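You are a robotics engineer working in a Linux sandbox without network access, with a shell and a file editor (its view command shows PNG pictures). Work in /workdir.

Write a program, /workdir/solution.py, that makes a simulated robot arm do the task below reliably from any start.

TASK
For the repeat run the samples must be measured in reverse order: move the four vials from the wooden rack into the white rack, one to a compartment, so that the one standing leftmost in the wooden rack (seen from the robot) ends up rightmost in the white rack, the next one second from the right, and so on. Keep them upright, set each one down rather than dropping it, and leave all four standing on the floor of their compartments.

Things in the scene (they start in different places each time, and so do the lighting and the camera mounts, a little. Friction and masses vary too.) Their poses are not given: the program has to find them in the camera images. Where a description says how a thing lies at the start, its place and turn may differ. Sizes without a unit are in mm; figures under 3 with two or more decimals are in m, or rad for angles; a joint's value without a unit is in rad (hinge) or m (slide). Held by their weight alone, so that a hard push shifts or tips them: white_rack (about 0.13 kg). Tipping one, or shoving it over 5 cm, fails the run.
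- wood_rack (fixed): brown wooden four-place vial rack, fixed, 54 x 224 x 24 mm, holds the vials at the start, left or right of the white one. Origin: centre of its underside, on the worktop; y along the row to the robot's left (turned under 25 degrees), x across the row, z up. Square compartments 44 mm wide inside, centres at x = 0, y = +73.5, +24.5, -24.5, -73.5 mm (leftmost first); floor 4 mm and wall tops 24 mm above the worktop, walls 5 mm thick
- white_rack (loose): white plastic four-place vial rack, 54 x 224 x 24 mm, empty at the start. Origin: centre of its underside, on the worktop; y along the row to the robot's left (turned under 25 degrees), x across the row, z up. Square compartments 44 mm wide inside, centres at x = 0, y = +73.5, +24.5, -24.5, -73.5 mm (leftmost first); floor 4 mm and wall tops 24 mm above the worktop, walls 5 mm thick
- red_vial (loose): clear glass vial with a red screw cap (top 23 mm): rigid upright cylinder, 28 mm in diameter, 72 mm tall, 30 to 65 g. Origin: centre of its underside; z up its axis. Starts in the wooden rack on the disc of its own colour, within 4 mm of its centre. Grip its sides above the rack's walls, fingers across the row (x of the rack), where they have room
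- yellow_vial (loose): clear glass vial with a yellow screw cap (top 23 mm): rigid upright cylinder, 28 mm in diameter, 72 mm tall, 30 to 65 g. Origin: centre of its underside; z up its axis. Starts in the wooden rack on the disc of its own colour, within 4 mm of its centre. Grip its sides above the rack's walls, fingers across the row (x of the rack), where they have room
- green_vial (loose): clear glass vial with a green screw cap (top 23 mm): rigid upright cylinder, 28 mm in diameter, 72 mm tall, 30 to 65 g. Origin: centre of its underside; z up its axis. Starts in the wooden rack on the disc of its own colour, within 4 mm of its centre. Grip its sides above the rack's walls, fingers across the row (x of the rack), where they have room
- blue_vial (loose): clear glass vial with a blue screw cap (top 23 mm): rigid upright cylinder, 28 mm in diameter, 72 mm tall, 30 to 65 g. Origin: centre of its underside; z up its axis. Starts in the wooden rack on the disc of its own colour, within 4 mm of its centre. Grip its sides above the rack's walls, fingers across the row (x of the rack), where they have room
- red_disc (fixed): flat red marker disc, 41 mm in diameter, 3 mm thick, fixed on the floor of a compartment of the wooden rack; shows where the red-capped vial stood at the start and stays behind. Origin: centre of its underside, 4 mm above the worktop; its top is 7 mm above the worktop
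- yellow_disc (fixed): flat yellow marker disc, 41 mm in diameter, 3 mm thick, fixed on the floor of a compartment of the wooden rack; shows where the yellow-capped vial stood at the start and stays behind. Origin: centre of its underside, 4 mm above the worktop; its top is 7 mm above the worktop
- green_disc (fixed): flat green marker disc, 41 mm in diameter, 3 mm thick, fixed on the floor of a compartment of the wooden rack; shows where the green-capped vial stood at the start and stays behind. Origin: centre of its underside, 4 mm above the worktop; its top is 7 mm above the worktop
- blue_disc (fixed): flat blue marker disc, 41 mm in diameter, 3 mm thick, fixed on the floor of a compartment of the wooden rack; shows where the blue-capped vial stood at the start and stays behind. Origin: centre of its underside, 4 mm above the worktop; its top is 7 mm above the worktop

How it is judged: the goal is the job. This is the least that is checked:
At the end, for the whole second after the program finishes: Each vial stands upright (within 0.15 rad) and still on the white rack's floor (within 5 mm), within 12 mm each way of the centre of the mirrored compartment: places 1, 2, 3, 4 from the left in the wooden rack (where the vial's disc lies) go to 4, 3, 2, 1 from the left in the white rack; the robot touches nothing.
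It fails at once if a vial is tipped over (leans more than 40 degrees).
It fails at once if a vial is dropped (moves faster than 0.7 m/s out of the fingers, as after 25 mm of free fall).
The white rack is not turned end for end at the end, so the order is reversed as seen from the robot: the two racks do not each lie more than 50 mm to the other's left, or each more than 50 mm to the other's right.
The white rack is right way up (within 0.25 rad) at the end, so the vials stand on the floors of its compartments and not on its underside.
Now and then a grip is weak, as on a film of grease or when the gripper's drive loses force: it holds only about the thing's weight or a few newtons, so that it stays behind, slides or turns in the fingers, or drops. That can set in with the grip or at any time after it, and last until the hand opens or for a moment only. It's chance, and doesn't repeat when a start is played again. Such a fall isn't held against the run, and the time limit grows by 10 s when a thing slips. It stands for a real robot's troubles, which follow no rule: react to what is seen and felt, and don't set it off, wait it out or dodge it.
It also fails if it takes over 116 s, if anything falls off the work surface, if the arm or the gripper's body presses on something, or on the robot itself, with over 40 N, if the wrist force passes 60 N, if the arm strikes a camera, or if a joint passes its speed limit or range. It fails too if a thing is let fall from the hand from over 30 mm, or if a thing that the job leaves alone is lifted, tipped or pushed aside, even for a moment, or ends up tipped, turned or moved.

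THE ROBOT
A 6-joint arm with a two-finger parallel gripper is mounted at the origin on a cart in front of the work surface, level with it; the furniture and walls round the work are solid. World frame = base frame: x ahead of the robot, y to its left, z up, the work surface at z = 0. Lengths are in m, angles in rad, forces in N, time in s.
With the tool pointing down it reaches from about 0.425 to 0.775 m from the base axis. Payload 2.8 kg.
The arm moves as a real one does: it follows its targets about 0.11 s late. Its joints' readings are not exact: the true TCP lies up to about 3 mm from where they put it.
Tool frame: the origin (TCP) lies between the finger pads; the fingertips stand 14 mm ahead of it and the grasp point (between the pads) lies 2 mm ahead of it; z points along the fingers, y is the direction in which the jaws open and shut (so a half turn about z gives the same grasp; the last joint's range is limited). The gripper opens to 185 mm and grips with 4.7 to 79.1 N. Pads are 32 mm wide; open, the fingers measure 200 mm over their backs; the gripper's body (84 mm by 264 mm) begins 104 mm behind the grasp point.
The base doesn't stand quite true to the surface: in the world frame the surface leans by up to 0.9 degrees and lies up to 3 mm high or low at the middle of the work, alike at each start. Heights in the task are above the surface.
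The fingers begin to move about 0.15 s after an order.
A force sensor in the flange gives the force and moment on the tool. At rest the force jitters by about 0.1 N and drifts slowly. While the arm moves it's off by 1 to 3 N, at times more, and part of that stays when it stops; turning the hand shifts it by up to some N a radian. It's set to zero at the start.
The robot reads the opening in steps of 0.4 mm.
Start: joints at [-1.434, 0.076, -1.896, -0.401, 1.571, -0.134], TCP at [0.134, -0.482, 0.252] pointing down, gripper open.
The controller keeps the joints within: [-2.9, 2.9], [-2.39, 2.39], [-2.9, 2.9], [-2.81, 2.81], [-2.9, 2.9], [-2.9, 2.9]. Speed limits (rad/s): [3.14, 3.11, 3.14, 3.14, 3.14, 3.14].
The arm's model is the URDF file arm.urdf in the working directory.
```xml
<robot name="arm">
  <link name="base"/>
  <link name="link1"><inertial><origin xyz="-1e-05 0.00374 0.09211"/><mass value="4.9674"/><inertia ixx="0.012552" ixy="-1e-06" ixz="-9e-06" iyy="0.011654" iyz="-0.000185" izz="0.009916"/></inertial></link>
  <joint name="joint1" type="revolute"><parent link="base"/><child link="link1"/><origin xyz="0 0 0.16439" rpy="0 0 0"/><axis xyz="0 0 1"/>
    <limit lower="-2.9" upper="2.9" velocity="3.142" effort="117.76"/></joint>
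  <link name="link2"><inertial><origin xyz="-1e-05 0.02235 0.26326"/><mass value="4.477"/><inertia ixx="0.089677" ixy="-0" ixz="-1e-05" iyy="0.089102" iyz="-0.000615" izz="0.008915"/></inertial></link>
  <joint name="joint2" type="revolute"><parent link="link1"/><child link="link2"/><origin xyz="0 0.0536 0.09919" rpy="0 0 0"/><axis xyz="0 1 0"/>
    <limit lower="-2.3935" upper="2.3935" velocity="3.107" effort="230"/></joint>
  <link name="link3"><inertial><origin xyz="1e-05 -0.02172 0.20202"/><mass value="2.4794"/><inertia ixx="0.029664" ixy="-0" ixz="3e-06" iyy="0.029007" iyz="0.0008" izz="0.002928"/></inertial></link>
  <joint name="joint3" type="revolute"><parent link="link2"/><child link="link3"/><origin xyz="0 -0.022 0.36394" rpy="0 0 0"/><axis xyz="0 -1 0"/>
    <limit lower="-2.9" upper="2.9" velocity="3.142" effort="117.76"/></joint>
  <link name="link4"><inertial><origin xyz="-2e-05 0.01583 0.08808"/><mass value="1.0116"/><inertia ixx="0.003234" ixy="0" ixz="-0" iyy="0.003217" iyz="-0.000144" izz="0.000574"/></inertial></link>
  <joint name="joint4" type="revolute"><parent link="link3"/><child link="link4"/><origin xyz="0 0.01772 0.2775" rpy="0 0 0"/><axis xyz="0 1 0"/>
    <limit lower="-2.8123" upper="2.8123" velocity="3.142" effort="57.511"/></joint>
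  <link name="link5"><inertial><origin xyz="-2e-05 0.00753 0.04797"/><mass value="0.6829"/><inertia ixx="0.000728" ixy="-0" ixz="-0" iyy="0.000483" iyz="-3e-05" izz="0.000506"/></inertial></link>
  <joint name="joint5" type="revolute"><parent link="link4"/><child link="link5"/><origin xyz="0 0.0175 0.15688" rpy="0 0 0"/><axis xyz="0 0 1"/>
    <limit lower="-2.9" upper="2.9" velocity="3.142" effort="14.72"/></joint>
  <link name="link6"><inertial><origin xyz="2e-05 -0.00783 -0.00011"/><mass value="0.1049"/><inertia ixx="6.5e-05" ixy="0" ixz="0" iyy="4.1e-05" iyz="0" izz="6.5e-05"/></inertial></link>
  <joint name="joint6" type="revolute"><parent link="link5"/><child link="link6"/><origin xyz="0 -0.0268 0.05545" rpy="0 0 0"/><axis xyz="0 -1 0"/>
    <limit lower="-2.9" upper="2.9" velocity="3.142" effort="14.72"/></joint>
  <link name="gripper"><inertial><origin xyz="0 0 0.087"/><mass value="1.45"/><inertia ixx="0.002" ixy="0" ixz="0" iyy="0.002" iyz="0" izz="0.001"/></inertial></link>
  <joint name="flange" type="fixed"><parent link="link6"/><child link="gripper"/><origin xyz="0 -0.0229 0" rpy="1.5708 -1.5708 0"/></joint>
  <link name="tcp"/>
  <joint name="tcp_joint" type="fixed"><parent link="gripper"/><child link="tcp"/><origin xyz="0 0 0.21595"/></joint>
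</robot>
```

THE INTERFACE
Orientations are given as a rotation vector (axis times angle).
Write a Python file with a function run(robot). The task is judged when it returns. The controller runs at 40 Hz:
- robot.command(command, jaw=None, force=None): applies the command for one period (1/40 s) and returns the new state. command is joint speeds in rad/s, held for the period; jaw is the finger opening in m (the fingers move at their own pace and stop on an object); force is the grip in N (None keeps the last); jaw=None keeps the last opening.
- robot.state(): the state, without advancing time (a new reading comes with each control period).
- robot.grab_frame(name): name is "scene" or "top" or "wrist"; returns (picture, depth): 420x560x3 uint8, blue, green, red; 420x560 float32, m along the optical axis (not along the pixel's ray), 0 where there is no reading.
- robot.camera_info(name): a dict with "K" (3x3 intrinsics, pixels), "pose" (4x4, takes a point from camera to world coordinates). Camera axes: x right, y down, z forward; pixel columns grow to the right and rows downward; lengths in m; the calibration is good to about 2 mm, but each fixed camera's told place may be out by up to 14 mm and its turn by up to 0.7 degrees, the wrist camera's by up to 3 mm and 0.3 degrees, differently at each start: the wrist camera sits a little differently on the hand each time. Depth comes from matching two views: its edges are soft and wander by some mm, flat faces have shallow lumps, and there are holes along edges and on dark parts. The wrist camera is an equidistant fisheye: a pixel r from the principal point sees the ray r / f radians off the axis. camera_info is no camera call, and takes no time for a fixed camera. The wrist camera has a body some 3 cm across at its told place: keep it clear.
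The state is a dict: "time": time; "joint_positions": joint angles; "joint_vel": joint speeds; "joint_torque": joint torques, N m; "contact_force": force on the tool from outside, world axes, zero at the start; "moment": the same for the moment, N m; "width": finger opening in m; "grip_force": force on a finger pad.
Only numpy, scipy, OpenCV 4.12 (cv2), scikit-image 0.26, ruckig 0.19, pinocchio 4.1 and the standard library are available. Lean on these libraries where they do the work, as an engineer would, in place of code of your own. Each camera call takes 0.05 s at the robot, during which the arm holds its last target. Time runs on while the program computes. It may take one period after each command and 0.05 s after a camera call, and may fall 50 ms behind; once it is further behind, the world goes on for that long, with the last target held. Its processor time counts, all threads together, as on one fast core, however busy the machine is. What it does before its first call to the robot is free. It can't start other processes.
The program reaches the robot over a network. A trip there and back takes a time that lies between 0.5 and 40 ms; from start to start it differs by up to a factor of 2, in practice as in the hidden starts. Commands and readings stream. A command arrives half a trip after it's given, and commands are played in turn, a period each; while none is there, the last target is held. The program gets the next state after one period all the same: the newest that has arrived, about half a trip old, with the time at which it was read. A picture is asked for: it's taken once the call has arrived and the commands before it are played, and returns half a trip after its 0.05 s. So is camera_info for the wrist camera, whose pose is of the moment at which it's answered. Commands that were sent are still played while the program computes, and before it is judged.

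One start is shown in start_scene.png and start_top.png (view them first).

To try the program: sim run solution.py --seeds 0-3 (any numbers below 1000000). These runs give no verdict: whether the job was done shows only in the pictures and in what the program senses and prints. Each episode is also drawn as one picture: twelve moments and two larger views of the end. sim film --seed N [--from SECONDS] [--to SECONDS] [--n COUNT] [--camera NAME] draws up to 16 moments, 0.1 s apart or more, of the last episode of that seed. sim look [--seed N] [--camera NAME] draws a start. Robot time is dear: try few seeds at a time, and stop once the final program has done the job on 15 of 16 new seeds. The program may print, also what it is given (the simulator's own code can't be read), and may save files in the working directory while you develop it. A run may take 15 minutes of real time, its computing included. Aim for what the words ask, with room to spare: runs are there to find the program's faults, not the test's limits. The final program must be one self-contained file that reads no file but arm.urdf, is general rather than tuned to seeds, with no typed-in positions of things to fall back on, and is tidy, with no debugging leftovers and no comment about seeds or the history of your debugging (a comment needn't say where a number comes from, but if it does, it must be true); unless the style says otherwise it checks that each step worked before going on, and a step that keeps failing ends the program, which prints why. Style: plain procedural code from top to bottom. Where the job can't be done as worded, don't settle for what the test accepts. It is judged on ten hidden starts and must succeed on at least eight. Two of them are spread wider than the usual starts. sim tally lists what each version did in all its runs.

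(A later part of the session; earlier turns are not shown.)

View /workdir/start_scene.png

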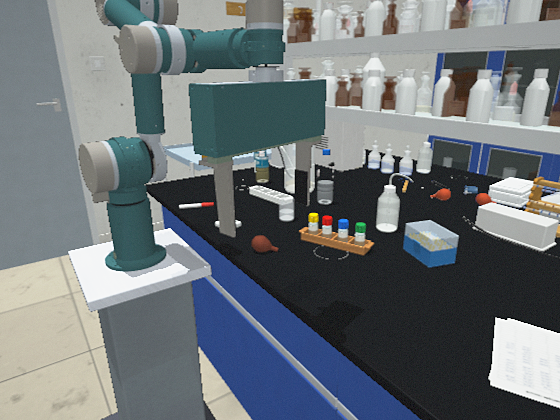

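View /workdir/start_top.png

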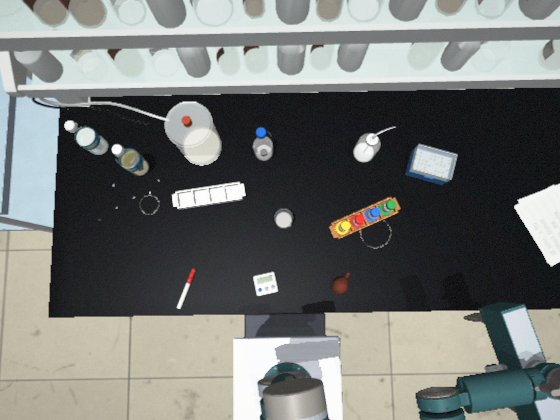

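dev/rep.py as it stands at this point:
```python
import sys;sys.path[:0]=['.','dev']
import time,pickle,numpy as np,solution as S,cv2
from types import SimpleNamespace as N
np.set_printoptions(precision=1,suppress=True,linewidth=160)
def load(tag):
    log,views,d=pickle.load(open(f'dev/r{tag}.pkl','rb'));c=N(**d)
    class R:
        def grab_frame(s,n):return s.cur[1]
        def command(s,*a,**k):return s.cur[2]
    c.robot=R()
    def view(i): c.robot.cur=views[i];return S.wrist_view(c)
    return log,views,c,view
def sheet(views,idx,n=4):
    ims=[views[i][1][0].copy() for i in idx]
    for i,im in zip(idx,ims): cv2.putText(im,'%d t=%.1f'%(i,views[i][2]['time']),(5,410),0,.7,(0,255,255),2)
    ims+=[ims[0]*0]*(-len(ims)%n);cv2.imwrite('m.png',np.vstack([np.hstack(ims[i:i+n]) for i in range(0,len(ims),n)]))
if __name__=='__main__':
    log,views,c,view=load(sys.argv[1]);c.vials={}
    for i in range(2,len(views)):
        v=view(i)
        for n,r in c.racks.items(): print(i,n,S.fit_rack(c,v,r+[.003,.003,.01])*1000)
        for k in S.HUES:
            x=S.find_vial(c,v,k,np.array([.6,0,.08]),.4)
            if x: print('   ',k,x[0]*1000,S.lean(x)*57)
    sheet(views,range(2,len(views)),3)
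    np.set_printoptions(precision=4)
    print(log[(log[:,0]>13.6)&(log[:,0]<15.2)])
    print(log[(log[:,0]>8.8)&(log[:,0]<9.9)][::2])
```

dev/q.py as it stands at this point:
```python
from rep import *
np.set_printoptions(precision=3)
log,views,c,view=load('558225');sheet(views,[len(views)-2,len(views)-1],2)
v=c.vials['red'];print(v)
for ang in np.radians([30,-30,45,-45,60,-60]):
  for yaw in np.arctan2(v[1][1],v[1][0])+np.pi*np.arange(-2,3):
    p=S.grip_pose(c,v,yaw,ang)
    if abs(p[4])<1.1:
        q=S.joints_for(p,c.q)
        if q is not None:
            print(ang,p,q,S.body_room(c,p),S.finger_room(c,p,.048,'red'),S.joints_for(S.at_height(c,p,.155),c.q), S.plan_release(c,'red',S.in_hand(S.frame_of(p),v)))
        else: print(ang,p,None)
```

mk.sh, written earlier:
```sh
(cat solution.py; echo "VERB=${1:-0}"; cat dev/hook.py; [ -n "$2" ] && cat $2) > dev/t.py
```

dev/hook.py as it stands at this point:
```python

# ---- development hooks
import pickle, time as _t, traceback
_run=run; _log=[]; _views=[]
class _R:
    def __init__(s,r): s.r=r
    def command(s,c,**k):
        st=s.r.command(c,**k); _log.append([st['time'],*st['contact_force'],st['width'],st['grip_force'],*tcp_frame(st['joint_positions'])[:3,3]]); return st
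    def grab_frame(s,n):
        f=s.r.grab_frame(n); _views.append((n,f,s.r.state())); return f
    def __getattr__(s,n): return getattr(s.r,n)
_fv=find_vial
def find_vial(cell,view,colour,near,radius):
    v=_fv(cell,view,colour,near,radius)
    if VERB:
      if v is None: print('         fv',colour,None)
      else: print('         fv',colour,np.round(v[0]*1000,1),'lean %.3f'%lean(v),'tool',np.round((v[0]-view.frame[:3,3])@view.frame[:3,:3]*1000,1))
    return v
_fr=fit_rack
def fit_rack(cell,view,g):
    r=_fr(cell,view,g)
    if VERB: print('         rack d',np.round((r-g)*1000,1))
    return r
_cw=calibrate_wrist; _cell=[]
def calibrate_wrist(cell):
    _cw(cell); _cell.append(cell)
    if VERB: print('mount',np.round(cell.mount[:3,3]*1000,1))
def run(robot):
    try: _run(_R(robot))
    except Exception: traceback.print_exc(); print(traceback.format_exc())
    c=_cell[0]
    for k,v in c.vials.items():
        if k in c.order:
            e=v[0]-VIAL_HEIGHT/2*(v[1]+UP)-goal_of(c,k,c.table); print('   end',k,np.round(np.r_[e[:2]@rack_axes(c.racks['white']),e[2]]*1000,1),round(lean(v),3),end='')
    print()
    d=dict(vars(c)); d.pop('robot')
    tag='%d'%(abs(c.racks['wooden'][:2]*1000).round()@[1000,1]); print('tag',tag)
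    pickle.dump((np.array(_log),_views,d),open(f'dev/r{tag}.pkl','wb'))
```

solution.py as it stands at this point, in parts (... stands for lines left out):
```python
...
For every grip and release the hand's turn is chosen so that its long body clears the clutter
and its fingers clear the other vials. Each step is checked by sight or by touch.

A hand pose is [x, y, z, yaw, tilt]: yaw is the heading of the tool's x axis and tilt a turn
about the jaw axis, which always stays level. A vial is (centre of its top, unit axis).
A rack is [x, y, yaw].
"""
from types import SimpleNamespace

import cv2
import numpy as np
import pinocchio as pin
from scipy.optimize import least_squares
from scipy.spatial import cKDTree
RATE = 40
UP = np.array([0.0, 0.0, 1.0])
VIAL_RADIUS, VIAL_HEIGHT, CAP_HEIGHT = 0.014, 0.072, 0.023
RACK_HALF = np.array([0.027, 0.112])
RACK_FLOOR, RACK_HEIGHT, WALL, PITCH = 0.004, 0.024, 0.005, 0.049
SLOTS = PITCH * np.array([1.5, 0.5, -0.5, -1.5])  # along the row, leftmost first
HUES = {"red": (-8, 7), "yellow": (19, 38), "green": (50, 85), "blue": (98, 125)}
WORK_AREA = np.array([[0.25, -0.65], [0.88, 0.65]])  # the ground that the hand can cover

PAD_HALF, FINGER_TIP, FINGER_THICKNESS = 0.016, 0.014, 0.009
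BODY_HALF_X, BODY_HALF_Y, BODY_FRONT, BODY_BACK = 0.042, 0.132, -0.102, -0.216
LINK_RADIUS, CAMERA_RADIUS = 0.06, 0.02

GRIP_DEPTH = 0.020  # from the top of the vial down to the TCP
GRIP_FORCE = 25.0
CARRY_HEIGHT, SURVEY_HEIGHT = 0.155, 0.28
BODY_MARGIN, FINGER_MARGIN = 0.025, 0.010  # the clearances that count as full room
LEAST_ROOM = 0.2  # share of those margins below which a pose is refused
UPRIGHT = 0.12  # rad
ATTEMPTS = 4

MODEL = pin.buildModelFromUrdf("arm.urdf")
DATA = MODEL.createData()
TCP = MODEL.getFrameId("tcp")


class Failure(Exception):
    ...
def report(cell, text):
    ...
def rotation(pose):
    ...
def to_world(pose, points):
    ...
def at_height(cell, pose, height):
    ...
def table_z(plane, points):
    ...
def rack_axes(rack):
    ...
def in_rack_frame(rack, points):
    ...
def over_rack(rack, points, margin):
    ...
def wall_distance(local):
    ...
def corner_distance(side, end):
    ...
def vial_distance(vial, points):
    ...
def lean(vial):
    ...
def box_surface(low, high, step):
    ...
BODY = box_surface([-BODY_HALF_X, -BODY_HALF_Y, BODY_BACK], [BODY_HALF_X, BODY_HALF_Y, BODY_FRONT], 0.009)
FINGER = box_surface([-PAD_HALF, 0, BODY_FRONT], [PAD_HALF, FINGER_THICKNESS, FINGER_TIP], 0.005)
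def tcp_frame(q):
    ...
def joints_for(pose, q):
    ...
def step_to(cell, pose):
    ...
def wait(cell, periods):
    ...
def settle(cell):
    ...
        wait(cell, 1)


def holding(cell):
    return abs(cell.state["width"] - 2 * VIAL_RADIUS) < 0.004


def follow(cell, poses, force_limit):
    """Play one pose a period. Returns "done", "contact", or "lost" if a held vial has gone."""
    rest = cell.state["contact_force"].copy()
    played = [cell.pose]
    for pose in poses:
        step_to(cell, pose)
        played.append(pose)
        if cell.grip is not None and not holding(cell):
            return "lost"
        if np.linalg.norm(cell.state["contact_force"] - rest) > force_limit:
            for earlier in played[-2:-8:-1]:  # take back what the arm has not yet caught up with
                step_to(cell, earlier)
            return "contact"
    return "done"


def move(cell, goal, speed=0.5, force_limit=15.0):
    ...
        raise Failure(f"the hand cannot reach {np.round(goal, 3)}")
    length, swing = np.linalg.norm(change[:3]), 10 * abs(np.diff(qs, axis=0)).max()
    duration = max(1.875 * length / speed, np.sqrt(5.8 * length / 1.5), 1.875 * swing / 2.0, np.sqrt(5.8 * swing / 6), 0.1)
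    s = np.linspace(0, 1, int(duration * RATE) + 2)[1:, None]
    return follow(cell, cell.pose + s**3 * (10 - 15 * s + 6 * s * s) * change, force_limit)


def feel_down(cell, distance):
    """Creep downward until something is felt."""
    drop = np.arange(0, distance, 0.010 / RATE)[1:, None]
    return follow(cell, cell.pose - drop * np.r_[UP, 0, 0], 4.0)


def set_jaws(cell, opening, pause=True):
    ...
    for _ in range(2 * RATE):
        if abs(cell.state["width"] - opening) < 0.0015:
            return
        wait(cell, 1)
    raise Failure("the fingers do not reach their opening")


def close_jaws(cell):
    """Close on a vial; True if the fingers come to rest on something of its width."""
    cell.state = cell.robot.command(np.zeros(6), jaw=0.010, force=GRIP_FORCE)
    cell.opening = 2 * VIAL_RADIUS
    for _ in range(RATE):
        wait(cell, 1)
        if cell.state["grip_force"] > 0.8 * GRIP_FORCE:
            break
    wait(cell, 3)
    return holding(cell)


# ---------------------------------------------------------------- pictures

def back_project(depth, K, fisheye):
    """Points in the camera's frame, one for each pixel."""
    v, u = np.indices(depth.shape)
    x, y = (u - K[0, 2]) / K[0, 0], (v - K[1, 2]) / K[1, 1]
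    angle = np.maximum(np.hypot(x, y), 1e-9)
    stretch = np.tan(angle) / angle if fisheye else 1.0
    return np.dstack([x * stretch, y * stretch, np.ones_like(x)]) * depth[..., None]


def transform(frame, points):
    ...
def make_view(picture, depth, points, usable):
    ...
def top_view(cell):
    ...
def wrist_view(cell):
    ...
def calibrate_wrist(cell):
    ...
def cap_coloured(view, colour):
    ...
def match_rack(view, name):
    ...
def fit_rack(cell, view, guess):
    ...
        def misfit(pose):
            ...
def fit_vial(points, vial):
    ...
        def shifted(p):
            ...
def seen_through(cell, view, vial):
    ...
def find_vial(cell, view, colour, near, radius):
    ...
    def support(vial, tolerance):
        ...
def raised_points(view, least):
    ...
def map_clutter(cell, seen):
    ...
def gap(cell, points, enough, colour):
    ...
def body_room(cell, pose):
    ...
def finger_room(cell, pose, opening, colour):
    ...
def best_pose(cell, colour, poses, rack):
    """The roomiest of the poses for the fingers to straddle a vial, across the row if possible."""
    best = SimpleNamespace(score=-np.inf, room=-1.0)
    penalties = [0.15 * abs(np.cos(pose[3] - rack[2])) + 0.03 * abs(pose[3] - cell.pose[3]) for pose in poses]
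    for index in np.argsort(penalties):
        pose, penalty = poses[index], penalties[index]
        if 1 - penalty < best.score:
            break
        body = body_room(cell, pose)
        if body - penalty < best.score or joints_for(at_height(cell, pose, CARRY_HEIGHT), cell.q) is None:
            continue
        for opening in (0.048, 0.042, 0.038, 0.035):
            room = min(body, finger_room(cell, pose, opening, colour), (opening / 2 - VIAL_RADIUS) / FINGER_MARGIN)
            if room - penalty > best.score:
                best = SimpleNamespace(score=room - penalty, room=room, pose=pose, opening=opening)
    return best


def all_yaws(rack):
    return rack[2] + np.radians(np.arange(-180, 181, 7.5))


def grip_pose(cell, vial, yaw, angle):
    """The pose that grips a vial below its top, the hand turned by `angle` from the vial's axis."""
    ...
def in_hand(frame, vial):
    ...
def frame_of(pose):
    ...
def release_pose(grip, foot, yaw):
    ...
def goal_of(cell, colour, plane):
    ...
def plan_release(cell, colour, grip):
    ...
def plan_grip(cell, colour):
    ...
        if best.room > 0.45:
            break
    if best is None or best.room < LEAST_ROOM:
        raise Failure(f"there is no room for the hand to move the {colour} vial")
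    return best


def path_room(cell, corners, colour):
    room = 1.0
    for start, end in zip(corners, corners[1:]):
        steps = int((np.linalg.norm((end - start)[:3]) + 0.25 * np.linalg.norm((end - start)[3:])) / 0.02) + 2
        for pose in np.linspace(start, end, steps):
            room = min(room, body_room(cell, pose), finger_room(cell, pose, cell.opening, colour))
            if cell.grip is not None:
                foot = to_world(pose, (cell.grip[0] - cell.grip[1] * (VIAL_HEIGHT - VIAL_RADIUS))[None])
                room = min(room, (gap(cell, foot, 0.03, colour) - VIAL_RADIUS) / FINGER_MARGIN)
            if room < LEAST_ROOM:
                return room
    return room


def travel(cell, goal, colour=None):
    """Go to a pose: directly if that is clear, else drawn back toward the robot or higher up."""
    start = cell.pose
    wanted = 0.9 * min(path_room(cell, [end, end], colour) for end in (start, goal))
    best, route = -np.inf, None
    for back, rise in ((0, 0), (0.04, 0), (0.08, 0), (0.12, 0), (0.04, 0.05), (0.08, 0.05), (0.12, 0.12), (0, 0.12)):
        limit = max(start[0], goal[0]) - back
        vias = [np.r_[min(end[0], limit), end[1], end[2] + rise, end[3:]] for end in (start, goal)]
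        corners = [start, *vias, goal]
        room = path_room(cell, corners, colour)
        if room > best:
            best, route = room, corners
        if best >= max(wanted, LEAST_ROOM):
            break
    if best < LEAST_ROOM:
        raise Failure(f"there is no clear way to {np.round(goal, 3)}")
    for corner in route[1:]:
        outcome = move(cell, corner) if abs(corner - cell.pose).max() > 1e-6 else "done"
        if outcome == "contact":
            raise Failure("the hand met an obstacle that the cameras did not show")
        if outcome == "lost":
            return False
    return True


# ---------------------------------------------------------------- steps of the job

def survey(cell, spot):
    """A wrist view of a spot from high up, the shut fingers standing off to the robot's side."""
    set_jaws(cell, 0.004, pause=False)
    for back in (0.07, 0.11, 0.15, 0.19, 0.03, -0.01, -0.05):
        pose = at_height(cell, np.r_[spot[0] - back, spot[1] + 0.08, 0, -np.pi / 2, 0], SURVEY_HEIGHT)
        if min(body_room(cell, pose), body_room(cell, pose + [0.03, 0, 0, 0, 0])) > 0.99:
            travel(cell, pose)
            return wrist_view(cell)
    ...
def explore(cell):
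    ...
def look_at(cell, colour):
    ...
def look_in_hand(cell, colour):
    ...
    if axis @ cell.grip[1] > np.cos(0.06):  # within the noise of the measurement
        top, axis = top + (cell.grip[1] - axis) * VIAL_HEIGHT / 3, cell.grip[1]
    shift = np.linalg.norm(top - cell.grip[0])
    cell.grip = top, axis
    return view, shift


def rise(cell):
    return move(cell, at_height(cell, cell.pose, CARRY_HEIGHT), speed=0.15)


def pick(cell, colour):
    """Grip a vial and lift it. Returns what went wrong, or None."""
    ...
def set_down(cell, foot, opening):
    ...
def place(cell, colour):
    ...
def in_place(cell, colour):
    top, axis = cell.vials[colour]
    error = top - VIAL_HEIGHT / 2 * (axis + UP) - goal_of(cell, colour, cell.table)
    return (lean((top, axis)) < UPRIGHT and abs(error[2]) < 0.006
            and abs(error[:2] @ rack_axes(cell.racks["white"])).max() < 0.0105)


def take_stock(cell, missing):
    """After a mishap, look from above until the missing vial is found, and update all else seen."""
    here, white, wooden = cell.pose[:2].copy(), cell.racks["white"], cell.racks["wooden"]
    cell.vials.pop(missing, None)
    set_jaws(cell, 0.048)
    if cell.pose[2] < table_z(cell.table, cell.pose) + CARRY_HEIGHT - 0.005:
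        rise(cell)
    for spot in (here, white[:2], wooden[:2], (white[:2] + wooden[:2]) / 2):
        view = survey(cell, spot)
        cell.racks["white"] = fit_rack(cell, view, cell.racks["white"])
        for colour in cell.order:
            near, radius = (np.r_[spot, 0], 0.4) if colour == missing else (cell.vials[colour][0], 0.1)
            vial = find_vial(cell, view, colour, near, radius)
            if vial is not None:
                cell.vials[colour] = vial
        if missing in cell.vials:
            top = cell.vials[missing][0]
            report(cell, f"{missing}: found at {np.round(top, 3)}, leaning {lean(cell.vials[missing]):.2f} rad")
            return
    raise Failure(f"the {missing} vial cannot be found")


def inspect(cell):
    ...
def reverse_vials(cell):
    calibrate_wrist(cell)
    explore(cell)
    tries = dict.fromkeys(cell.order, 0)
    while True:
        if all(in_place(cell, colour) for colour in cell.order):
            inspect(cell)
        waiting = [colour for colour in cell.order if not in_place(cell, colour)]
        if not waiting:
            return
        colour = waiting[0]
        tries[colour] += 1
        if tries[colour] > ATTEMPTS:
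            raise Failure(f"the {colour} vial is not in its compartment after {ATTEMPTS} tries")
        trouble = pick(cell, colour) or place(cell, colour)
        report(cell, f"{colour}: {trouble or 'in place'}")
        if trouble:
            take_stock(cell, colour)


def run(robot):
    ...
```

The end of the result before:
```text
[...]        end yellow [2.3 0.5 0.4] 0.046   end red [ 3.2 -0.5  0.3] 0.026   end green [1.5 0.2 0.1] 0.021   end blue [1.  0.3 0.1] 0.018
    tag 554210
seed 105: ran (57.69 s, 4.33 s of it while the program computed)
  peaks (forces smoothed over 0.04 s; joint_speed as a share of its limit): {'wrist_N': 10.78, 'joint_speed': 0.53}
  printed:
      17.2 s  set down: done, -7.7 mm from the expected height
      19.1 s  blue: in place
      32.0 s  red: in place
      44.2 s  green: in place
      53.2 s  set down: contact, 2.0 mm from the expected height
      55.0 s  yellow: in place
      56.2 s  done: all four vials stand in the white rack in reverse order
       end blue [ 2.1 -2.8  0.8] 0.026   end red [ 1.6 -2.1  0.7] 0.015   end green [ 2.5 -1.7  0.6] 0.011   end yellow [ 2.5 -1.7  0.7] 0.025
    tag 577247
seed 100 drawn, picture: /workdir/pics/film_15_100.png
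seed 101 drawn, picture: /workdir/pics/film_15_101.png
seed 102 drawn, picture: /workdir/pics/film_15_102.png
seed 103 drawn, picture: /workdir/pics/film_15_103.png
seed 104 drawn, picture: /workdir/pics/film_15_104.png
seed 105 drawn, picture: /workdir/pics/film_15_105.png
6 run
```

```bash
cd /workdir; cat > dev/q.py <<'E'
from rep import *
np.set_printoptions(precision=4,threshold=100000)
log,views,c,view=load('577247')
print(log[(log[:,0]>15.4)&(log[:,0]<17.6)][::3]);print(log[(log[:,0]>52.4)&(log[:,0]<53.5)][::2])
import glob
for f in glob.glob('dev/r*.pkl'):
    l=pickle.load(open(f,'rb'))[0];k=(abs(l[:,4]-.0275)<.001)&(l[:,5]<20)&(l[:,5]>0);print(f,l[k][:,0].round(1)[:12])
E
python3 dev/q.py
```

```text
[[15.425   0.8136 -0.05   -0.1041  0.0277  6.8091  0.5076 -0.309   0.1047]
 [15.5     0.7815 -0.1704 -0.7946  0.0277  6.809   0.5074 -0.3089  0.0939]
 [15.575   0.9299 -0.587  -0.6776  0.0277  6.8091  0.5072 -0.3087  0.0842]
 [15.65    0.8733  0.1766 -1.2196  0.0277  6.809   0.507  -0.3086  0.0761]
 [15.725   0.4249 -0.348  -1.1629  0.0277  6.8091  0.5069 -0.3085  0.0702]
 [15.8     0.2802 -1.0267 -0.4547  0.0277  6.809   0.5069 -0.3085  0.0666]
 [15.875   0.485  -0.3562 -0.5966  0.0277  6.8091  0.5069 -0.3085  0.065 ]
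 [15.95    0.4544 -0.2522 -0.4116  0.0277  6.8093  0.5071 -0.3086  0.0649]
 [16.025   0.7811 -0.202   0.0276  0.0277  6.809   0.5072 -0.3088  0.0651]
 [16.1     0.6734 -0.1599 -0.1071  0.0277  6.8091  0.5073 -0.3088  0.0651]
 [16.175   0.4034 -0.2479  0.1974  0.0277  6.8092  0.5074 -0.3088  0.0649]
 [16.25    0.4803 -0.2929 -0.0344  0.0277  6.809   0.5073 -0.3088  0.0641]
 [16.325   0.7029  0.1245 -0.527   0.0277  6.8091  0.5071 -0.3086  0.063 ]
 [16.4     0.8235 -0.073  -0.0079  0.0277  6.809   0.507  -0.3086  0.0621]
 [16.475   0.6814 -0.0819 -0.2151  0.0277  6.809   0.507  -0.3086  0.0612]
 [16.55    0.9495 -0.107   0.0471  0.0277  6.8091  0.507  -0.3086  0.0604]
 [16.625   0.708  -0.0742 -0.151   0.0277  6.809   0.507  -0.3086  0.0597]
 [16.7     0.4969  0.1879  0.4112  0.0277  6.8092  0.507  -0.3086  0.059 ]
 [16.775   0.7647  0.2305  1.1843  0.0277  6.8091  0.5071 -0.3086  0.0583]
 [16.85    0.7668 -0.2582  1.2262  0.0277  6.809   0.5071 -0.3086  0.0576]
 [16.925   0.4346 -0.3122  0.7658  0.0277  6.8092  0.5071 -0.3086  0.0568]
 [17.      0.5312 -0.25    0.8104  0.0277  6.8089  0.5071 -0.3086  0.056 ]
 [17.075   0.8111 -0.1479  0.8749  0.0277  6.8092  0.507  -0.3086  0.0552]
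 [17.15    0.9678 -0.5638  0.9959  0.0277  6.8089  0.507  -0.3086  0.0545]
 [17.225   1.3511 -0.5116  0.6196  0.0277  6.8091  0.507  -0.3086  0.0537]
 [17.3     0.1839  0.4797  3.588   0.0277 25.1625  0.507  -0.3085  0.0531]
 [17.375   0.4353 -0.2332 -0.1654  0.0295  0.      0.507  -0.3086  0.053 ]
 [17.45    0.5832 -0.1216  0.2254  0.0405  0.      0.507  -0.3086  0.0529]
 [17.525   0.5797 -0.0906  0.2658  0.0465  0.      0.507  -0.3086  0.0529]]
[[52.4083  1.4501 -0.5884 -1.0852  0.0273 24.9941  0.5027 -0.1594  0.0697]
 [52.4583  1.113  -0.0679 -1.4067  0.0273 24.9936  0.5025 -0.1593  0.0669]
 [52.5083  0.6703 -0.2149 -1.0033  0.0273 24.9936  0.5023 -0.1592  0.065 ]
 [52.5583  0.6612 -0.1648 -0.9647  0.0273 24.9938  0.5023 -0.1592  0.0641]
 [52.6083  1.0271 -0.1571 -1.2062  0.0273 24.9932  0.5023 -0.1592  0.0638]
 [52.6583  1.0136 -0.1289 -0.2227  0.0273 24.9937  0.5024 -0.1592  0.0639]
 [52.7083  0.9666 -0.1359 -0.3695  0.0273 24.9933  0.5024 -0.1592  0.064 ]
 [52.7583  0.9697  0.0895 -0.4856  0.0273 24.9936  0.5024 -0.1592  0.0639]
 [52.8083  0.8554  0.1194 -0.3213  0.0273 24.9935  0.5024 -0.1592  0.064 ]
 [52.8583  1.0849 -0.0919 -0.3046  0.0273 24.9936  0.5025 -0.1593  0.0638]
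 [52.9083  1.0065  0.0438 -0.5957  0.0273 25.0012  0.5024 -0.1592  0.0633]
 [52.9583  0.3372 -0.1136 -0.3304  0.0277  6.2637  0.5022 -0.1592  0.0626]
 [53.0083  0.788  -0.1974 -0.3638  0.0277  4.9318  0.5021 -0.1591  0.0619]
 [53.0583 -0.9369  0.5556  7.2957  0.0273 25.0029  0.5025 -0.1593  0.0617]
 [53.1083 -1.2753  0.492  10.5715  0.0273 25.0066  0.5028 -0.1594  0.0617]
 [53.1583 -1.416   0.8587 10.2698  0.0273 25.0079  0.5029 -0.1595  0.0617]
 [53.2083 -1.3505  1.1268 10.3842  0.0273 25.0078  0.5029 -0.1595  0.0617]
 [53.2583 -1.1092  1.0235 10.4601  0.0273 25.0077  0.5029 -0.1595  0.0617]
 [53.3083 -1.1947  1.0632 10.4703  0.0273 25.0079  0.5029 -0.1595  0.0617]
 [53.3583 -0.3504  0.6586  8.3856  0.0277  6.0055  0.5029 -0.1595  0.0617]
 [53.4083  1.3431 -0.0838  1.8174  0.0327  0.      0.5028 -0.1594  0.0616]
 [53.4583  1.2816 -0.1192  0.5304  0.0405  0.      0.5027 -0.1594  0.0615]]
dev/r608175.pkl [16.5 27.6 39.4 52. ]
dev/r557223.pkl [10.9 21.7 33.1 45.3]
dev/r575223.pkl [22.5 34.6 45.8]
dev/r577247.pkl [10.2 10.3 10.3 10.3 10.3 10.4 10.4 10.4 10.4 10.5 10.5 10.5]
dev/r558225.pkl [13.]
dev/r456299.pkl [15.7 28.8 41.7 53.7]
dev/r615226.pkl [16.4 31.2 45.6 57.2]
dev/r614235.pkl [15.4 27.3 40.4 53.5]
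dev/r455289.pkl [16.9 28.9 40.3 51. ]
dev/r613235.pkl [14.8]
dev/r554210.pkl [17.6 23.6 23.6 23.7 23.7 23.7 23.7 23.8 23.8 23.8 29.6 40.7]
dev/r630212.pkl [10.2 47.9]
```

```bash
cd /workdir; python3 - <<'E'
s=open('solution.py').read()
def rep(a,b):
    global s
    assert s.count(a)==1,a
    s=s.replace(a,b)
def between(a,b,new):
    global s
    i=s.index(a);j=s.index(b);s=s[:i]+new+s[j:]

between("def follow(","def feel_down",'''def firm(cell):
    return cell.state["grip_force"] > 0.7 * GRIP_FORCE


def follow(cell, poses, force_limit, mind_grip=False):
    """Play one pose a period. Returns "done", "contact", or for a held vial "lost" or "weak"."""
    rest = cell.state["contact_force"].copy()
    played = [cell.pose]
    for pose in poses:
        step_to(cell, pose)
        played.append(pose)
        if cell.grip is not None and not holding(cell):
            return "lost"
        if mind_grip and not firm(cell):
            return "weak"
        if np.linalg.norm(cell.state["contact_force"] - rest) > force_limit:
            for earlier in played[-2:-8:-1]:  # take back what the arm has not yet caught up with
                step_to(cell, earlier)
            return "contact"
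    return "done"


def move(cell, goal, speed=0.5, force_limit=15.0, mind_grip=False):
    """Straight, minimum-jerk move whose peak speed is at most `speed`."""
    change = goal - cell.pose
    qs = [joints_for(cell.pose + s * change, cell.q) for s in np.linspace(0, 1, 11)]
    if any(q is None for q in qs):
        raise Failure(f"the hand cannot reach {np.round(goal, 3)}")
    length, swing = np.linalg.norm(change[:3]), 10 * abs(np.diff(qs, axis=0)).max()
    duration = max(1.875 * length / speed, np.sqrt(5.8 * length / ACCELERATION),
                   1.875 * swing / JOINT_SPEED, np.sqrt(5.8 * swing / JOINT_ACCELERATION), 0.1)
    s = np.linspace(0, 1, int(duration * RATE) + 2)[1:, None]
    return follow(cell, cell.pose + s**3 * (10 - 15 * s + 6 * s * s) * change, force_limit, mind_grip)


def rise(cell, mind_grip=False):
    return move(cell, at_height(cell, cell.pose, CARRY_HEIGHT), speed=GENTLE_SPEED, mind_grip=mind_grip)


''')
rep('''GRIP_FORCE = 25.0
''','''GRIP_FORCE = 25.0
GENTLE_SPEED, CREEP_SPEED, ACCELERATION = 0.15, 0.010, 1.5
JOINT_SPEED, JOINT_ACCELERATION = 2.0, 6.0
MOST_TILT = 1.1
''')
rep("0.010 / RATE","CREEP_SPEED / RATE")
between("def close_jaws","# ---------------------------------------------------------------- pictures",'''def close_jaws(cell):
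    """Close on a vial, afresh if the grip feels weak; True if it is held firmly."""
    opening = cell.opening
    for _ in range(2):
        cell.state = cell.robot.command(np.zeros(6), jaw=0.010, force=GRIP_FORCE)
        for _ in range(int(0.6 * RATE)):
            wait(cell, 1)
            if firm(cell):
                break
        wait(cell, 3)
        if holding(cell) and firm(cell):
            cell.opening = 2 * VIAL_RADIUS
            return True
        report(cell, f"poor grip: {1000 * cell.state['width']:.0f} mm, {cell.state['grip_force']:.0f} N")
        set_jaws(cell, opening)
    return False


''')
between("def all_yaws","def path_room",'''def yaws_for(vial, rack):
    """The headings at which the level jaw axis is square to a vial's axis."""
    if lean(vial) > UPRIGHT:
        yaws = np.arctan2(vial[1][1], vial[1][0]) + np.pi * np.arange(-2, 3)
    else:
        yaws = rack[2] + np.radians(np.arange(-180, 181, 7.5))
    return yaws[abs(yaws) < 1.25 * np.pi]


def tilt_along(vial, yaw):
    """The tilt at which the fingers point down a vial's axis."""
    return np.arctan2(-vial[1][:2] @ [np.cos(yaw), np.sin(yaw)], vial[1][2]) if lean(vial) > UPRIGHT else 0.0


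def grip_pose(cell, vial, yaw, angle):
    """The pose that grips a vial below its top, the hand turned by `angle` from the vial's axis."""
    tilt = tilt_along(vial, yaw) + angle
    point = vial[0] - GRIP_DEPTH * vial[1]
    lowest = table_z(cell.table, point) + 0.005 + FINGER_TIP * np.cos(tilt) + PAD_HALF * abs(np.sin(tilt))
    return np.r_[point[:2], max(point[2], lowest), yaw, tilt]


def in_hand(frame, vial):
    """A vial in the tool's frame, centred between the pads."""
    axis = vial[1] @ frame[:3, :3] * [1, 0, 1]
    return (vial[0] - frame[:3, 3]) @ frame[:3, :3] * [1, 0, 1], axis / np.linalg.norm(axis)


def expected_grip(pose, vial):
    return in_hand(pin.SE3(rotation(pose), pose[:3]).homogeneous, vial if lean(vial) > UPRIGHT else (vial[0], UP))


def release_pose(grip, target, yaw):
    """The pose that brings a gripped vial to the place and attitude `target`."""
    top, axis = grip
    pose = np.r_[0, 0, 0, yaw, tilt_along(target, yaw) + np.arctan2(axis[0], -axis[2])]
    pose[:3] = target[0] - rotation(pose) @ top
    return pose


def goal_of(cell, colour, plane):
    """A vial as it should stand in the end, in the mirrored compartment of the white rack."""
    rack = cell.racks["white"]
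    centre = rack[:2] + rack_axes(rack) @ [0, SLOTS[::-1][cell.order.index(colour)]]
    return np.r_[centre, table_z(plane, centre) + RACK_FLOOR + VIAL_HEIGHT], UP


def plan_release(cell, colour, grip, target):
    rack = cell.racks["white"]
    return best_pose(cell, colour, [release_pose(grip, target, yaw) for yaw in yaws_for(target, rack)], rack)


def plan_grip(cell, colour, vial, target):
    """A grip that leaves room both where the vial is and at its target, or None."""
    rack, best = cell.racks["wooden"], None
    angles = np.radians([0, 15, -15, 30, -30, 45, -45, 60, -60, 75, -75, 90, -90])
    for angle in angles[::-1] if lean(target) > UPRIGHT else angles[abs(angles) < MOST_TILT]:
        plan = best_pose(cell, colour, [grip_pose(cell, vial, yaw, angle) for yaw in yaws_for(vial, rack)], rack)
        needed = LEAST_ROOM if best is None else best.room + 0.1
        if plan.room < needed:
            continue
        plan.room = min(plan.room, plan_release(cell, colour, expected_grip(plan.pose, vial), target).room)
        if plan.room >= needed:
            best, best.angle = plan, angle
            if best.room > 0.55:
                break
    return best


def plan_detour(cell, colour):
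    """Where to put a vial that cannot go straight to its compartment, so that it can from there."""
    vial = cell.vials[colour]
    spots = np.mgrid[0.46:0.66:0.04, -0.4:0.41:0.04].reshape(2, -1).T
    spots = np.c_[spots, table_z(cell.table, spots) + VIAL_RADIUS]
    spots = spots[cell.clutter.query(spots)[0] > VIAL_HEIGHT]
    for spot in spots[np.argsort(np.linalg.norm(spots - vial[0], axis=1))][:8]:
        across = np.cross(UP, spot) / np.linalg.norm(spot[:2])  # the arm leans its hand sideways best
        targets = [(spot + axis * VIAL_HEIGHT / 2, axis) for axis in (across, -across)]
        if lean(vial) <= UPRIGHT:
            targets = [(spot + (VIAL_HEIGHT - VIAL_RADIUS) * UP, UP)]
        for target in targets:
            if plan_grip(cell, colour, target, goal_of(cell, colour, cell.table)):
                if plan_grip(cell, colour, vial, target):
                    return target
    raise Failure(f"there is no room for the hand to move the {colour} vial")


''')
rep('''        body = body_room(cell, pose)
''','''        body = body_room(cell, pose) if abs(pose[4]) < MOST_TILT else -1.0
''')
rep("if body - penalty < best.score or","if body < 0 or body - penalty < best.score or")
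between("def travel(","# ---------------------------------------------------------------- steps",'''def travel(cell, goal, colour=None):
    """Go to a pose: directly if that is clear, else drawn back, higher up or with the hand untilted.

    Returns False if a held vial is lost on the way.
    """
    start = cell.pose
    wanted = max(LEAST_ROOM, 0.9 * min(path_room(cell, [end, end], colour) for end in (start, goal)))
    detours = [(0, 0), (0.04, 0), (0.08, 0), (0.12, 0), (0, 0.05), (0.08, 0.05), (0.12, 0.12), (0, 0.12)]
    best, route = -np.inf, None
    for (back, up), tilted in itertools.product(detours, (1, 0) if start[4] or goal[4] else (1,)):
        limit = max(start[0], goal[0]) - back
        vias = [np.r_[min(end[0], limit), end[1], end[2] + up, end[3], end[4] * tilted] for end in (start, goal)]
        corners = [start, *vias, goal]
        room = path_room(cell, corners, colour)
        if room > best:
            best, route = room, corners
        if best >= wanted:
            break
    if best < LEAST_ROOM:
        raise Failure(f"there is no clear way to {np.round(goal, 3)}")
    for corner in route[1:]:
        outcome = move(cell, corner) if abs(corner - cell.pose).max() > 1e-6 else "done"
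        if outcome == "contact":
            raise Failure("the hand met an obstacle that the cameras did not show")
        if outcome == "lost":
            return False
    return True


''')
rep("from types import","import itertools\nfrom types import")
i=s.index("def rise(cell):");j=s.index("def take_stock")
s=s[:i]+'''def set_down(cell, target, opening):
    """Lower the held vial onto its target, let go and rise. If it stops short, rise with it: False."""
    pose = release_pose(cell.grip, target, cell.pose[3])
    outcome = move(cell, pose + np.r_[0.004 * UP, 0, 0], speed=GENTLE_SPEED, force_limit=8.0)
    if outcome == "done":
        settle(cell)
        outcome = feel_down(cell, 0.012)
    short = cell.pose[2] - pose[2]
    report(cell, f"lowered to {1000 * short:+.0f} mm of the expected height: "
                 + {"contact": "touch felt", "done": "no touch felt", "lost": "the vial slipped out"}[outcome])
    blocked = outcome == "contact" and short > 0.008
    if not blocked:
        set_jaws(cell, opening)
    rise(cell)
    return not blocked


def pick(cell, colour, target):
    """Grip a vial and lift it. Returns what went wrong, or None."""
    for _ in range(ATTEMPTS):
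        before = cell.vials[colour]
        plan = plan_grip(cell, colour, before, target)
        if plan is None:
            return "there is no room to grip it"
        set_jaws(cell, plan.opening, pause=False)
        travel(cell, at_height(cell, plan.pose, CARRY_HEIGHT))
        if not look_at(cell, colour):
            return "it is not where it was seen"
        vial = cell.vials[colour]
        if np.linalg.norm(vial[0] - before[0]) < 0.005 and vial[1] @ before[1] > np.cos(UPRIGHT):
            break
    else:
        return "it does not keep still"

    pose = grip_pose(cell, vial, plan.pose[3], plan.angle)
    report(cell, f"{colour}: gripping at {np.round(pose, 3)}, room {plan.room:.2f}")
    move(cell, at_height(cell, pose, CARRY_HEIGHT))
    if move(cell, pose, speed=GENTLE_SPEED, force_limit=8.0) == "contact":
        if cell.pose[2] - pose[2] > 0.006:
            rise(cell)
            return "the hand met something on its way down"
        move(cell, cell.pose + np.r_[0.003 * UP, 0, 0])
    settle(cell)
    if not close_jaws(cell):
        rise(cell)
        return "the fingers did not get a firm hold"

    cell.grip = expected_grip(cell.pose, vial)
    del cell.vials[colour]
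    outcome = rise(cell, mind_grip=True)
    if outcome == "contact":
        raise Failure(f"the {colour} vial is caught on something")
    shift = None if outcome == "lost" else look_in_hand(cell, colour)[1]
    if shift is None:
        set_jaws(cell, plan.opening)
        return "it slipped out while being lifted"
    if outcome == "weak" or shift > 0.006:
        if set_down(cell, vial, plan.opening):
            return f"put back, as the grip was weak (it slid {1000 * shift:.0f} mm)"
    return None


def place(cell, colour, detour):
    """Set the held vial down in its compartment, or on its detour. Returns what went wrong, or None."""
    for _ in range(ATTEMPTS):
        if not holding(cell):
            return "it fell from the fingers"
        plan = plan_release(cell, colour, cell.grip, detour or goal_of(cell, colour, cell.table))
        if plan.room < LEAST_ROOM:
            raise Failure(f"there is no room for the hand to set the {colour} vial down")
        if not travel(cell, at_height(cell, plan.pose, CARRY_HEIGHT), colour):
            return "it fell from the fingers"
        view, shift = look_in_hand(cell, colour)
        if shift is None:
            return "it fell from the fingers"
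        if not detour:
            cell.racks["white"] = fit_rack(cell, view, cell.racks["white"])
        target = detour or goal_of(cell, colour, view.plane)
        pose = release_pose(cell.grip, target, cell.pose[3])
        if np.linalg.norm(pose[:2] - plan.pose[:2]) > 0.006 or abs(pose[4] - plan.pose[4]) > 0.05:
            continue
        report(cell, f"{colour}: releasing at {np.round(pose, 3)}, room {plan.room:.2f}")
        move(cell, at_height(cell, pose, CARRY_HEIGHT))
        if set_down(cell, target, plan.opening):
            cell.vials[colour] = target
            if not look_at(cell, colour):
                return "it is not where it was set down"
            return None if detour or in_place(cell, colour) else "it does not stand in its compartment"
    raise Failure(f"the {colour} vial cannot be set down")


def in_place(cell, colour):
    vial = cell.vials[colour]
    error = vial[0] + (UP - vial[1]) * VIAL_HEIGHT / 2 - goal_of(cell, colour, cell.table)[0]
    return (lean(vial) < UPRIGHT and abs(error[2]) < 0.005
            and abs(error[:2] @ rack_axes(cell.racks["white"])).max() < 0.011)


'''+s[j:]
rep('''        trouble = pick(cell, colour) or place(cell, colour)
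        report(cell, f"{colour}: {trouble or 'in place'}")
''','''        goal = goal_of(cell, colour, cell.table)
        detour = None if plan_grip(cell, colour, cell.vials[colour], goal) else plan_detour(cell, colour)
        trouble = pick(cell, colour, detour or goal) or place(cell, colour, detour)
        report(cell, f"{colour}: {trouble or ('moved to a clear spot' if detour else 'in place')}")
''')
rep("ATTEMPTS = 4","ATTEMPTS = 5")
open('solution.py','w').write(s)
h=open('dev/hook.py').read().replace("e=v[0]-VIAL_HEIGHT/2*(v[1]+UP)-goal_of(c,k,c.table)","e=v[0]+VIAL_HEIGHT/2*(UP-v[1])-goal_of(c,k,c.table)[0]");open('dev/hook.py','w').write(h)
E
sh dev/mk.sh 1 dev/drop.py; sim run dev/t.py --seeds 3
```

```text
seed 3: stopped at 79.98 s: the program stopped with an error, or used up its computing time (79.98 s, 4.84 s of it while the program computed)
  peaks (forces smoothed over 0.04 s; joint_speed as a share of its limit): {'wrist_N': 13.15, 'joint_speed': 0.54}
  printed:
    Traceback (most recent call last):
      File "/workdir/dev/t.py", line 907, in run
        pickle.dump((np.array(_log),_views,d),open(f'dev/r{tag}.pkl','wb'))
        ~~~~~~~~~~~^^^^^^^^^^^^^^^^^^^^^^^^^^^^^^^^^^^^^^^^^^^^^^^^^^^^^^^^
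    OSError: [Errno 27] File too large
    mount [  81.5    7.4 -196.4]
             rack d [ -1.7  -0.9 -46.8]
       3.5 s  wooden rack at [ 0.558 -0.225  0.058]
             rack d [ 0.8  2.4 -1.4]
       6.2 s  white rack at [ 0.449  0.206 -0.281]
             fv red [ 554.2 -149.4   82.3] lean 0.033 tool [ 17.5 -71.4 206.6]
             fv yellow [ 559.  -252.    82.9] lean 0.005 tool [120.1 -76.1 206. ]
             fv green [ 562.1 -298.9   83. ] lean 0.030 tool [167.1 -79.3 205.9]
             fv blue [ 559.3 -202.9   82.9] lean 0.011 tool [ 71.  -76.5 206.1]
       6.2 s  vials from the left: red, blue, yellow, green
             fv red [ 552.4 -149.    81.5] lean 0.010 tool [-0.5  1.8 77.9]
       9.0 s  red: gripping at [ 0.552 -0.149  0.062 -1.513  0.   ], room 1.00
             fv red [ 553.3 -148.7   81.2] lean 0.013 tool [ -0.9  -0.2 -18.7]
      12.9 s  lowered to -8 mm of the expected height: no touch felt
      14.6 s  red: put back, as the grip was weak (it slid 1 mm)
             rack d [0. 0. 0.]
             fv red [ 555.2 -150.1   82.4] lean 0.016 tool [ 79.2 -72.3 201.6]
             fv blue [ 557.9 -202.5   82.5] lean 0.014 tool [131.6 -75.  201.6]
             fv yellow [ 558.6 -251.2   83. ] lean 0.008 tool [180.4 -75.8 201.1]
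             fv green [ 560.8 -296.9   83.3] lean 0.030 tool [226.1 -78.2 200.8]
      15.8 s  red: found at [ 0.555 -0.15   0.082], leaning 0.02 rad
             fv red [ 554.  -149.    81.7] lean 0.015 tool [ 0.2  1.2 75.9]
      17.2 s  red: gripping at [ 0.554 -0.149  0.062 -1.513  0.   ], room 1.00
             fv red [ 554.2 -148.2  176.2] lean 0.019 tool [ -1.1  -0.5 -18.3]
    INJECT 21.2 [ 0.534 -0.104  0.158 -1.567  0.   ]
      21.7 s  red: it fell from the fingers
             rack d [ 0.8 -0.4  4.7]
             fv red [504.2 -43.8  75.3] lean 0.014 tool [ 227.5 -132.3  204.8]
             fv blue None
             fv yellow None
             fv green None
      23.4 s  red: found at [ 0.504 -0.044  0.075], leaning 0.01 rad
             fv red [506.1 -45.   74.3] lean 0.003 tool [ 2.1 -1.3 84.7]
      25.0 s  red: gripping at [ 0.506 -0.045  0.054 -1.644  0.   ], room 1.00
             fv red [506.3 -44.6 175.8] lean 0.017 tool [ -0.4  -0.2 -18.6]
             fv red [431.  134.6 175.9] lean 0.017 tool [ -0.4  -0.1 -18.5]
             rack d [-0.6 -0.5 -2.3]
      29.9 s  red: releasing at [ 0.429  0.135  0.059 -1.847  0.   ], room 1.00
      32.2 s  lowered to -1 mm of the expected height: touch felt
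             fv red [430.  135.5  77.2] lean 0.006 tool [-0.9 -1.1 79.1]
      34.0 s  red: in place
             fv blue [ 556.5 -201.1   81.7] lean 0.007 tool [-0.7  1.8 78.1]
      35.9 s  blue: gripping at [ 0.557 -0.201  0.062 -1.382  0.   ], room 1.00
             fv blue [ 556.4 -200.   177.2] lean 0.014 tool [ -1.4   0.  -18.8]
             fv blue [442.6 181.4 175.5] lean 0.008 tool [ -1.2  -0.1 -18.9]
             rack d [0.2 0.3 0.7]
      41.3 s  blue: releasing at [ 0.442  0.181  0.058 -1.849  0.   ], room 1.00
      43.6 s  lowered to -1 mm of the expected height: touch felt
             fv blue [444.1 183.3  76.8] lean 0.009 tool [-2.4 -1.4 79.3]
      45.5 s  blue: in place
             fv yellow [ 557.4 -250.6   81.9] lean 0.014 tool [-0.9  1.7 78.1]
      47.9 s  yellow: gripping at [ 0.558 -0.251  0.062 -1.12   0.   ], room 0.91
             fv yellow [ 557.5 -250.   177.6] lean 0.007 tool [ -0.9  -0.2 -18.9]
             fv yellow [456.7 229.2 175.8] lean 0.012 tool [ -1.2  -0.1 -19. ]
             rack d [-1.   0.1 -0.8]
      53.7 s  yellow: releasing at [ 0.455  0.229  0.057 -1.848  0.   ], room 1.00
      56.0 s  lowered to -1 mm of the expected height: touch felt
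             fv yellow [456.  230.3  76.4] lean 0.015 tool [-1.9 -0.8 79.6]
      57.9 s  yellow: in place
             fv green [ 560.5 -296.9   82.4] lean 0.010 tool [-0.1  1.2 77.7]
      60.4 s  green: gripping at [ 0.561 -0.297  0.062 -1.775  0.   ], room 1.00
             fv green [ 560.8 -296.7   82.2] lean 0.015 tool [ -0.7   0.6 -18.9]
      64.3 s  lowered to -8 mm of the expected height: no touch felt
      66.0 s  green: put back, as the grip was weak (it slid 1 mm)
             rack d [0. 0. 0.]
             fv red None
             fv blue None
             fv yellow None
             fv green [ 563.6 -298.2   82.9] lean 0.014 tool [ 78.6 -71.6 203.7]
      67.2 s  green: found at [ 0.564 -0.298  0.083], leaning 0.01 rad
             fv green [ 562.5 -297.5   82.9] lean 0.010 tool [ 1.   0.4 74.4]
      68.5 s  green: gripping at [ 0.563 -0.298  0.063 -1.775  0.   ], room 0.98
             fv green [ 563.1 -296.7  176.9] lean 0.013 tool [ -1.1  -0.2 -18. ]
             fv green [468.9 276.2 174.7] lean 0.011 tool [ -1.    0.  -18.2]
             rack d [-0.4  0.3 -0.4]
      74.6 s  green: releasing at [ 0.468  0.276  0.058 -1.849  0.   ], room 1.00
      76.9 s  lowered to -1 mm of the expected height: touch felt
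             fv green [469.2 277.9  76. ] lean 0.007 tool [-2.  -0.9 79.8]
      78.8 s  green: in place
             rack d [0.4 0.2 3.7]
             fv red [430.  134.6  76.8] lean 0.018 tool [152.  -51.5 204.8]
             fv blue [443.7 182.7  76.9] lean 0.014 tool [103.9 -65.2 204.8]
             fv yellow [457.2 230.   76.9] lean 0.011 tool [ 56.5 -78.7 204.9]
             fv green [470.3 278.   76.6] lean 0.032 tool [  8.5 -91.7 205.4]
      80.0 s  done: all four vials stand in the white rack in reverse order
       end red [ 1.4 -0.5 -0.3] 0.018   end blue [ 1.8  0.8 -0. ] 0.014   end yellow [2.  0.9 0.1] 0.011   end green [ 1.3  0.5 -0. ] 0.032
    tag 558225
seed 3 drawn, picture: /workdir/pics/film_16_3.png
1 run
```

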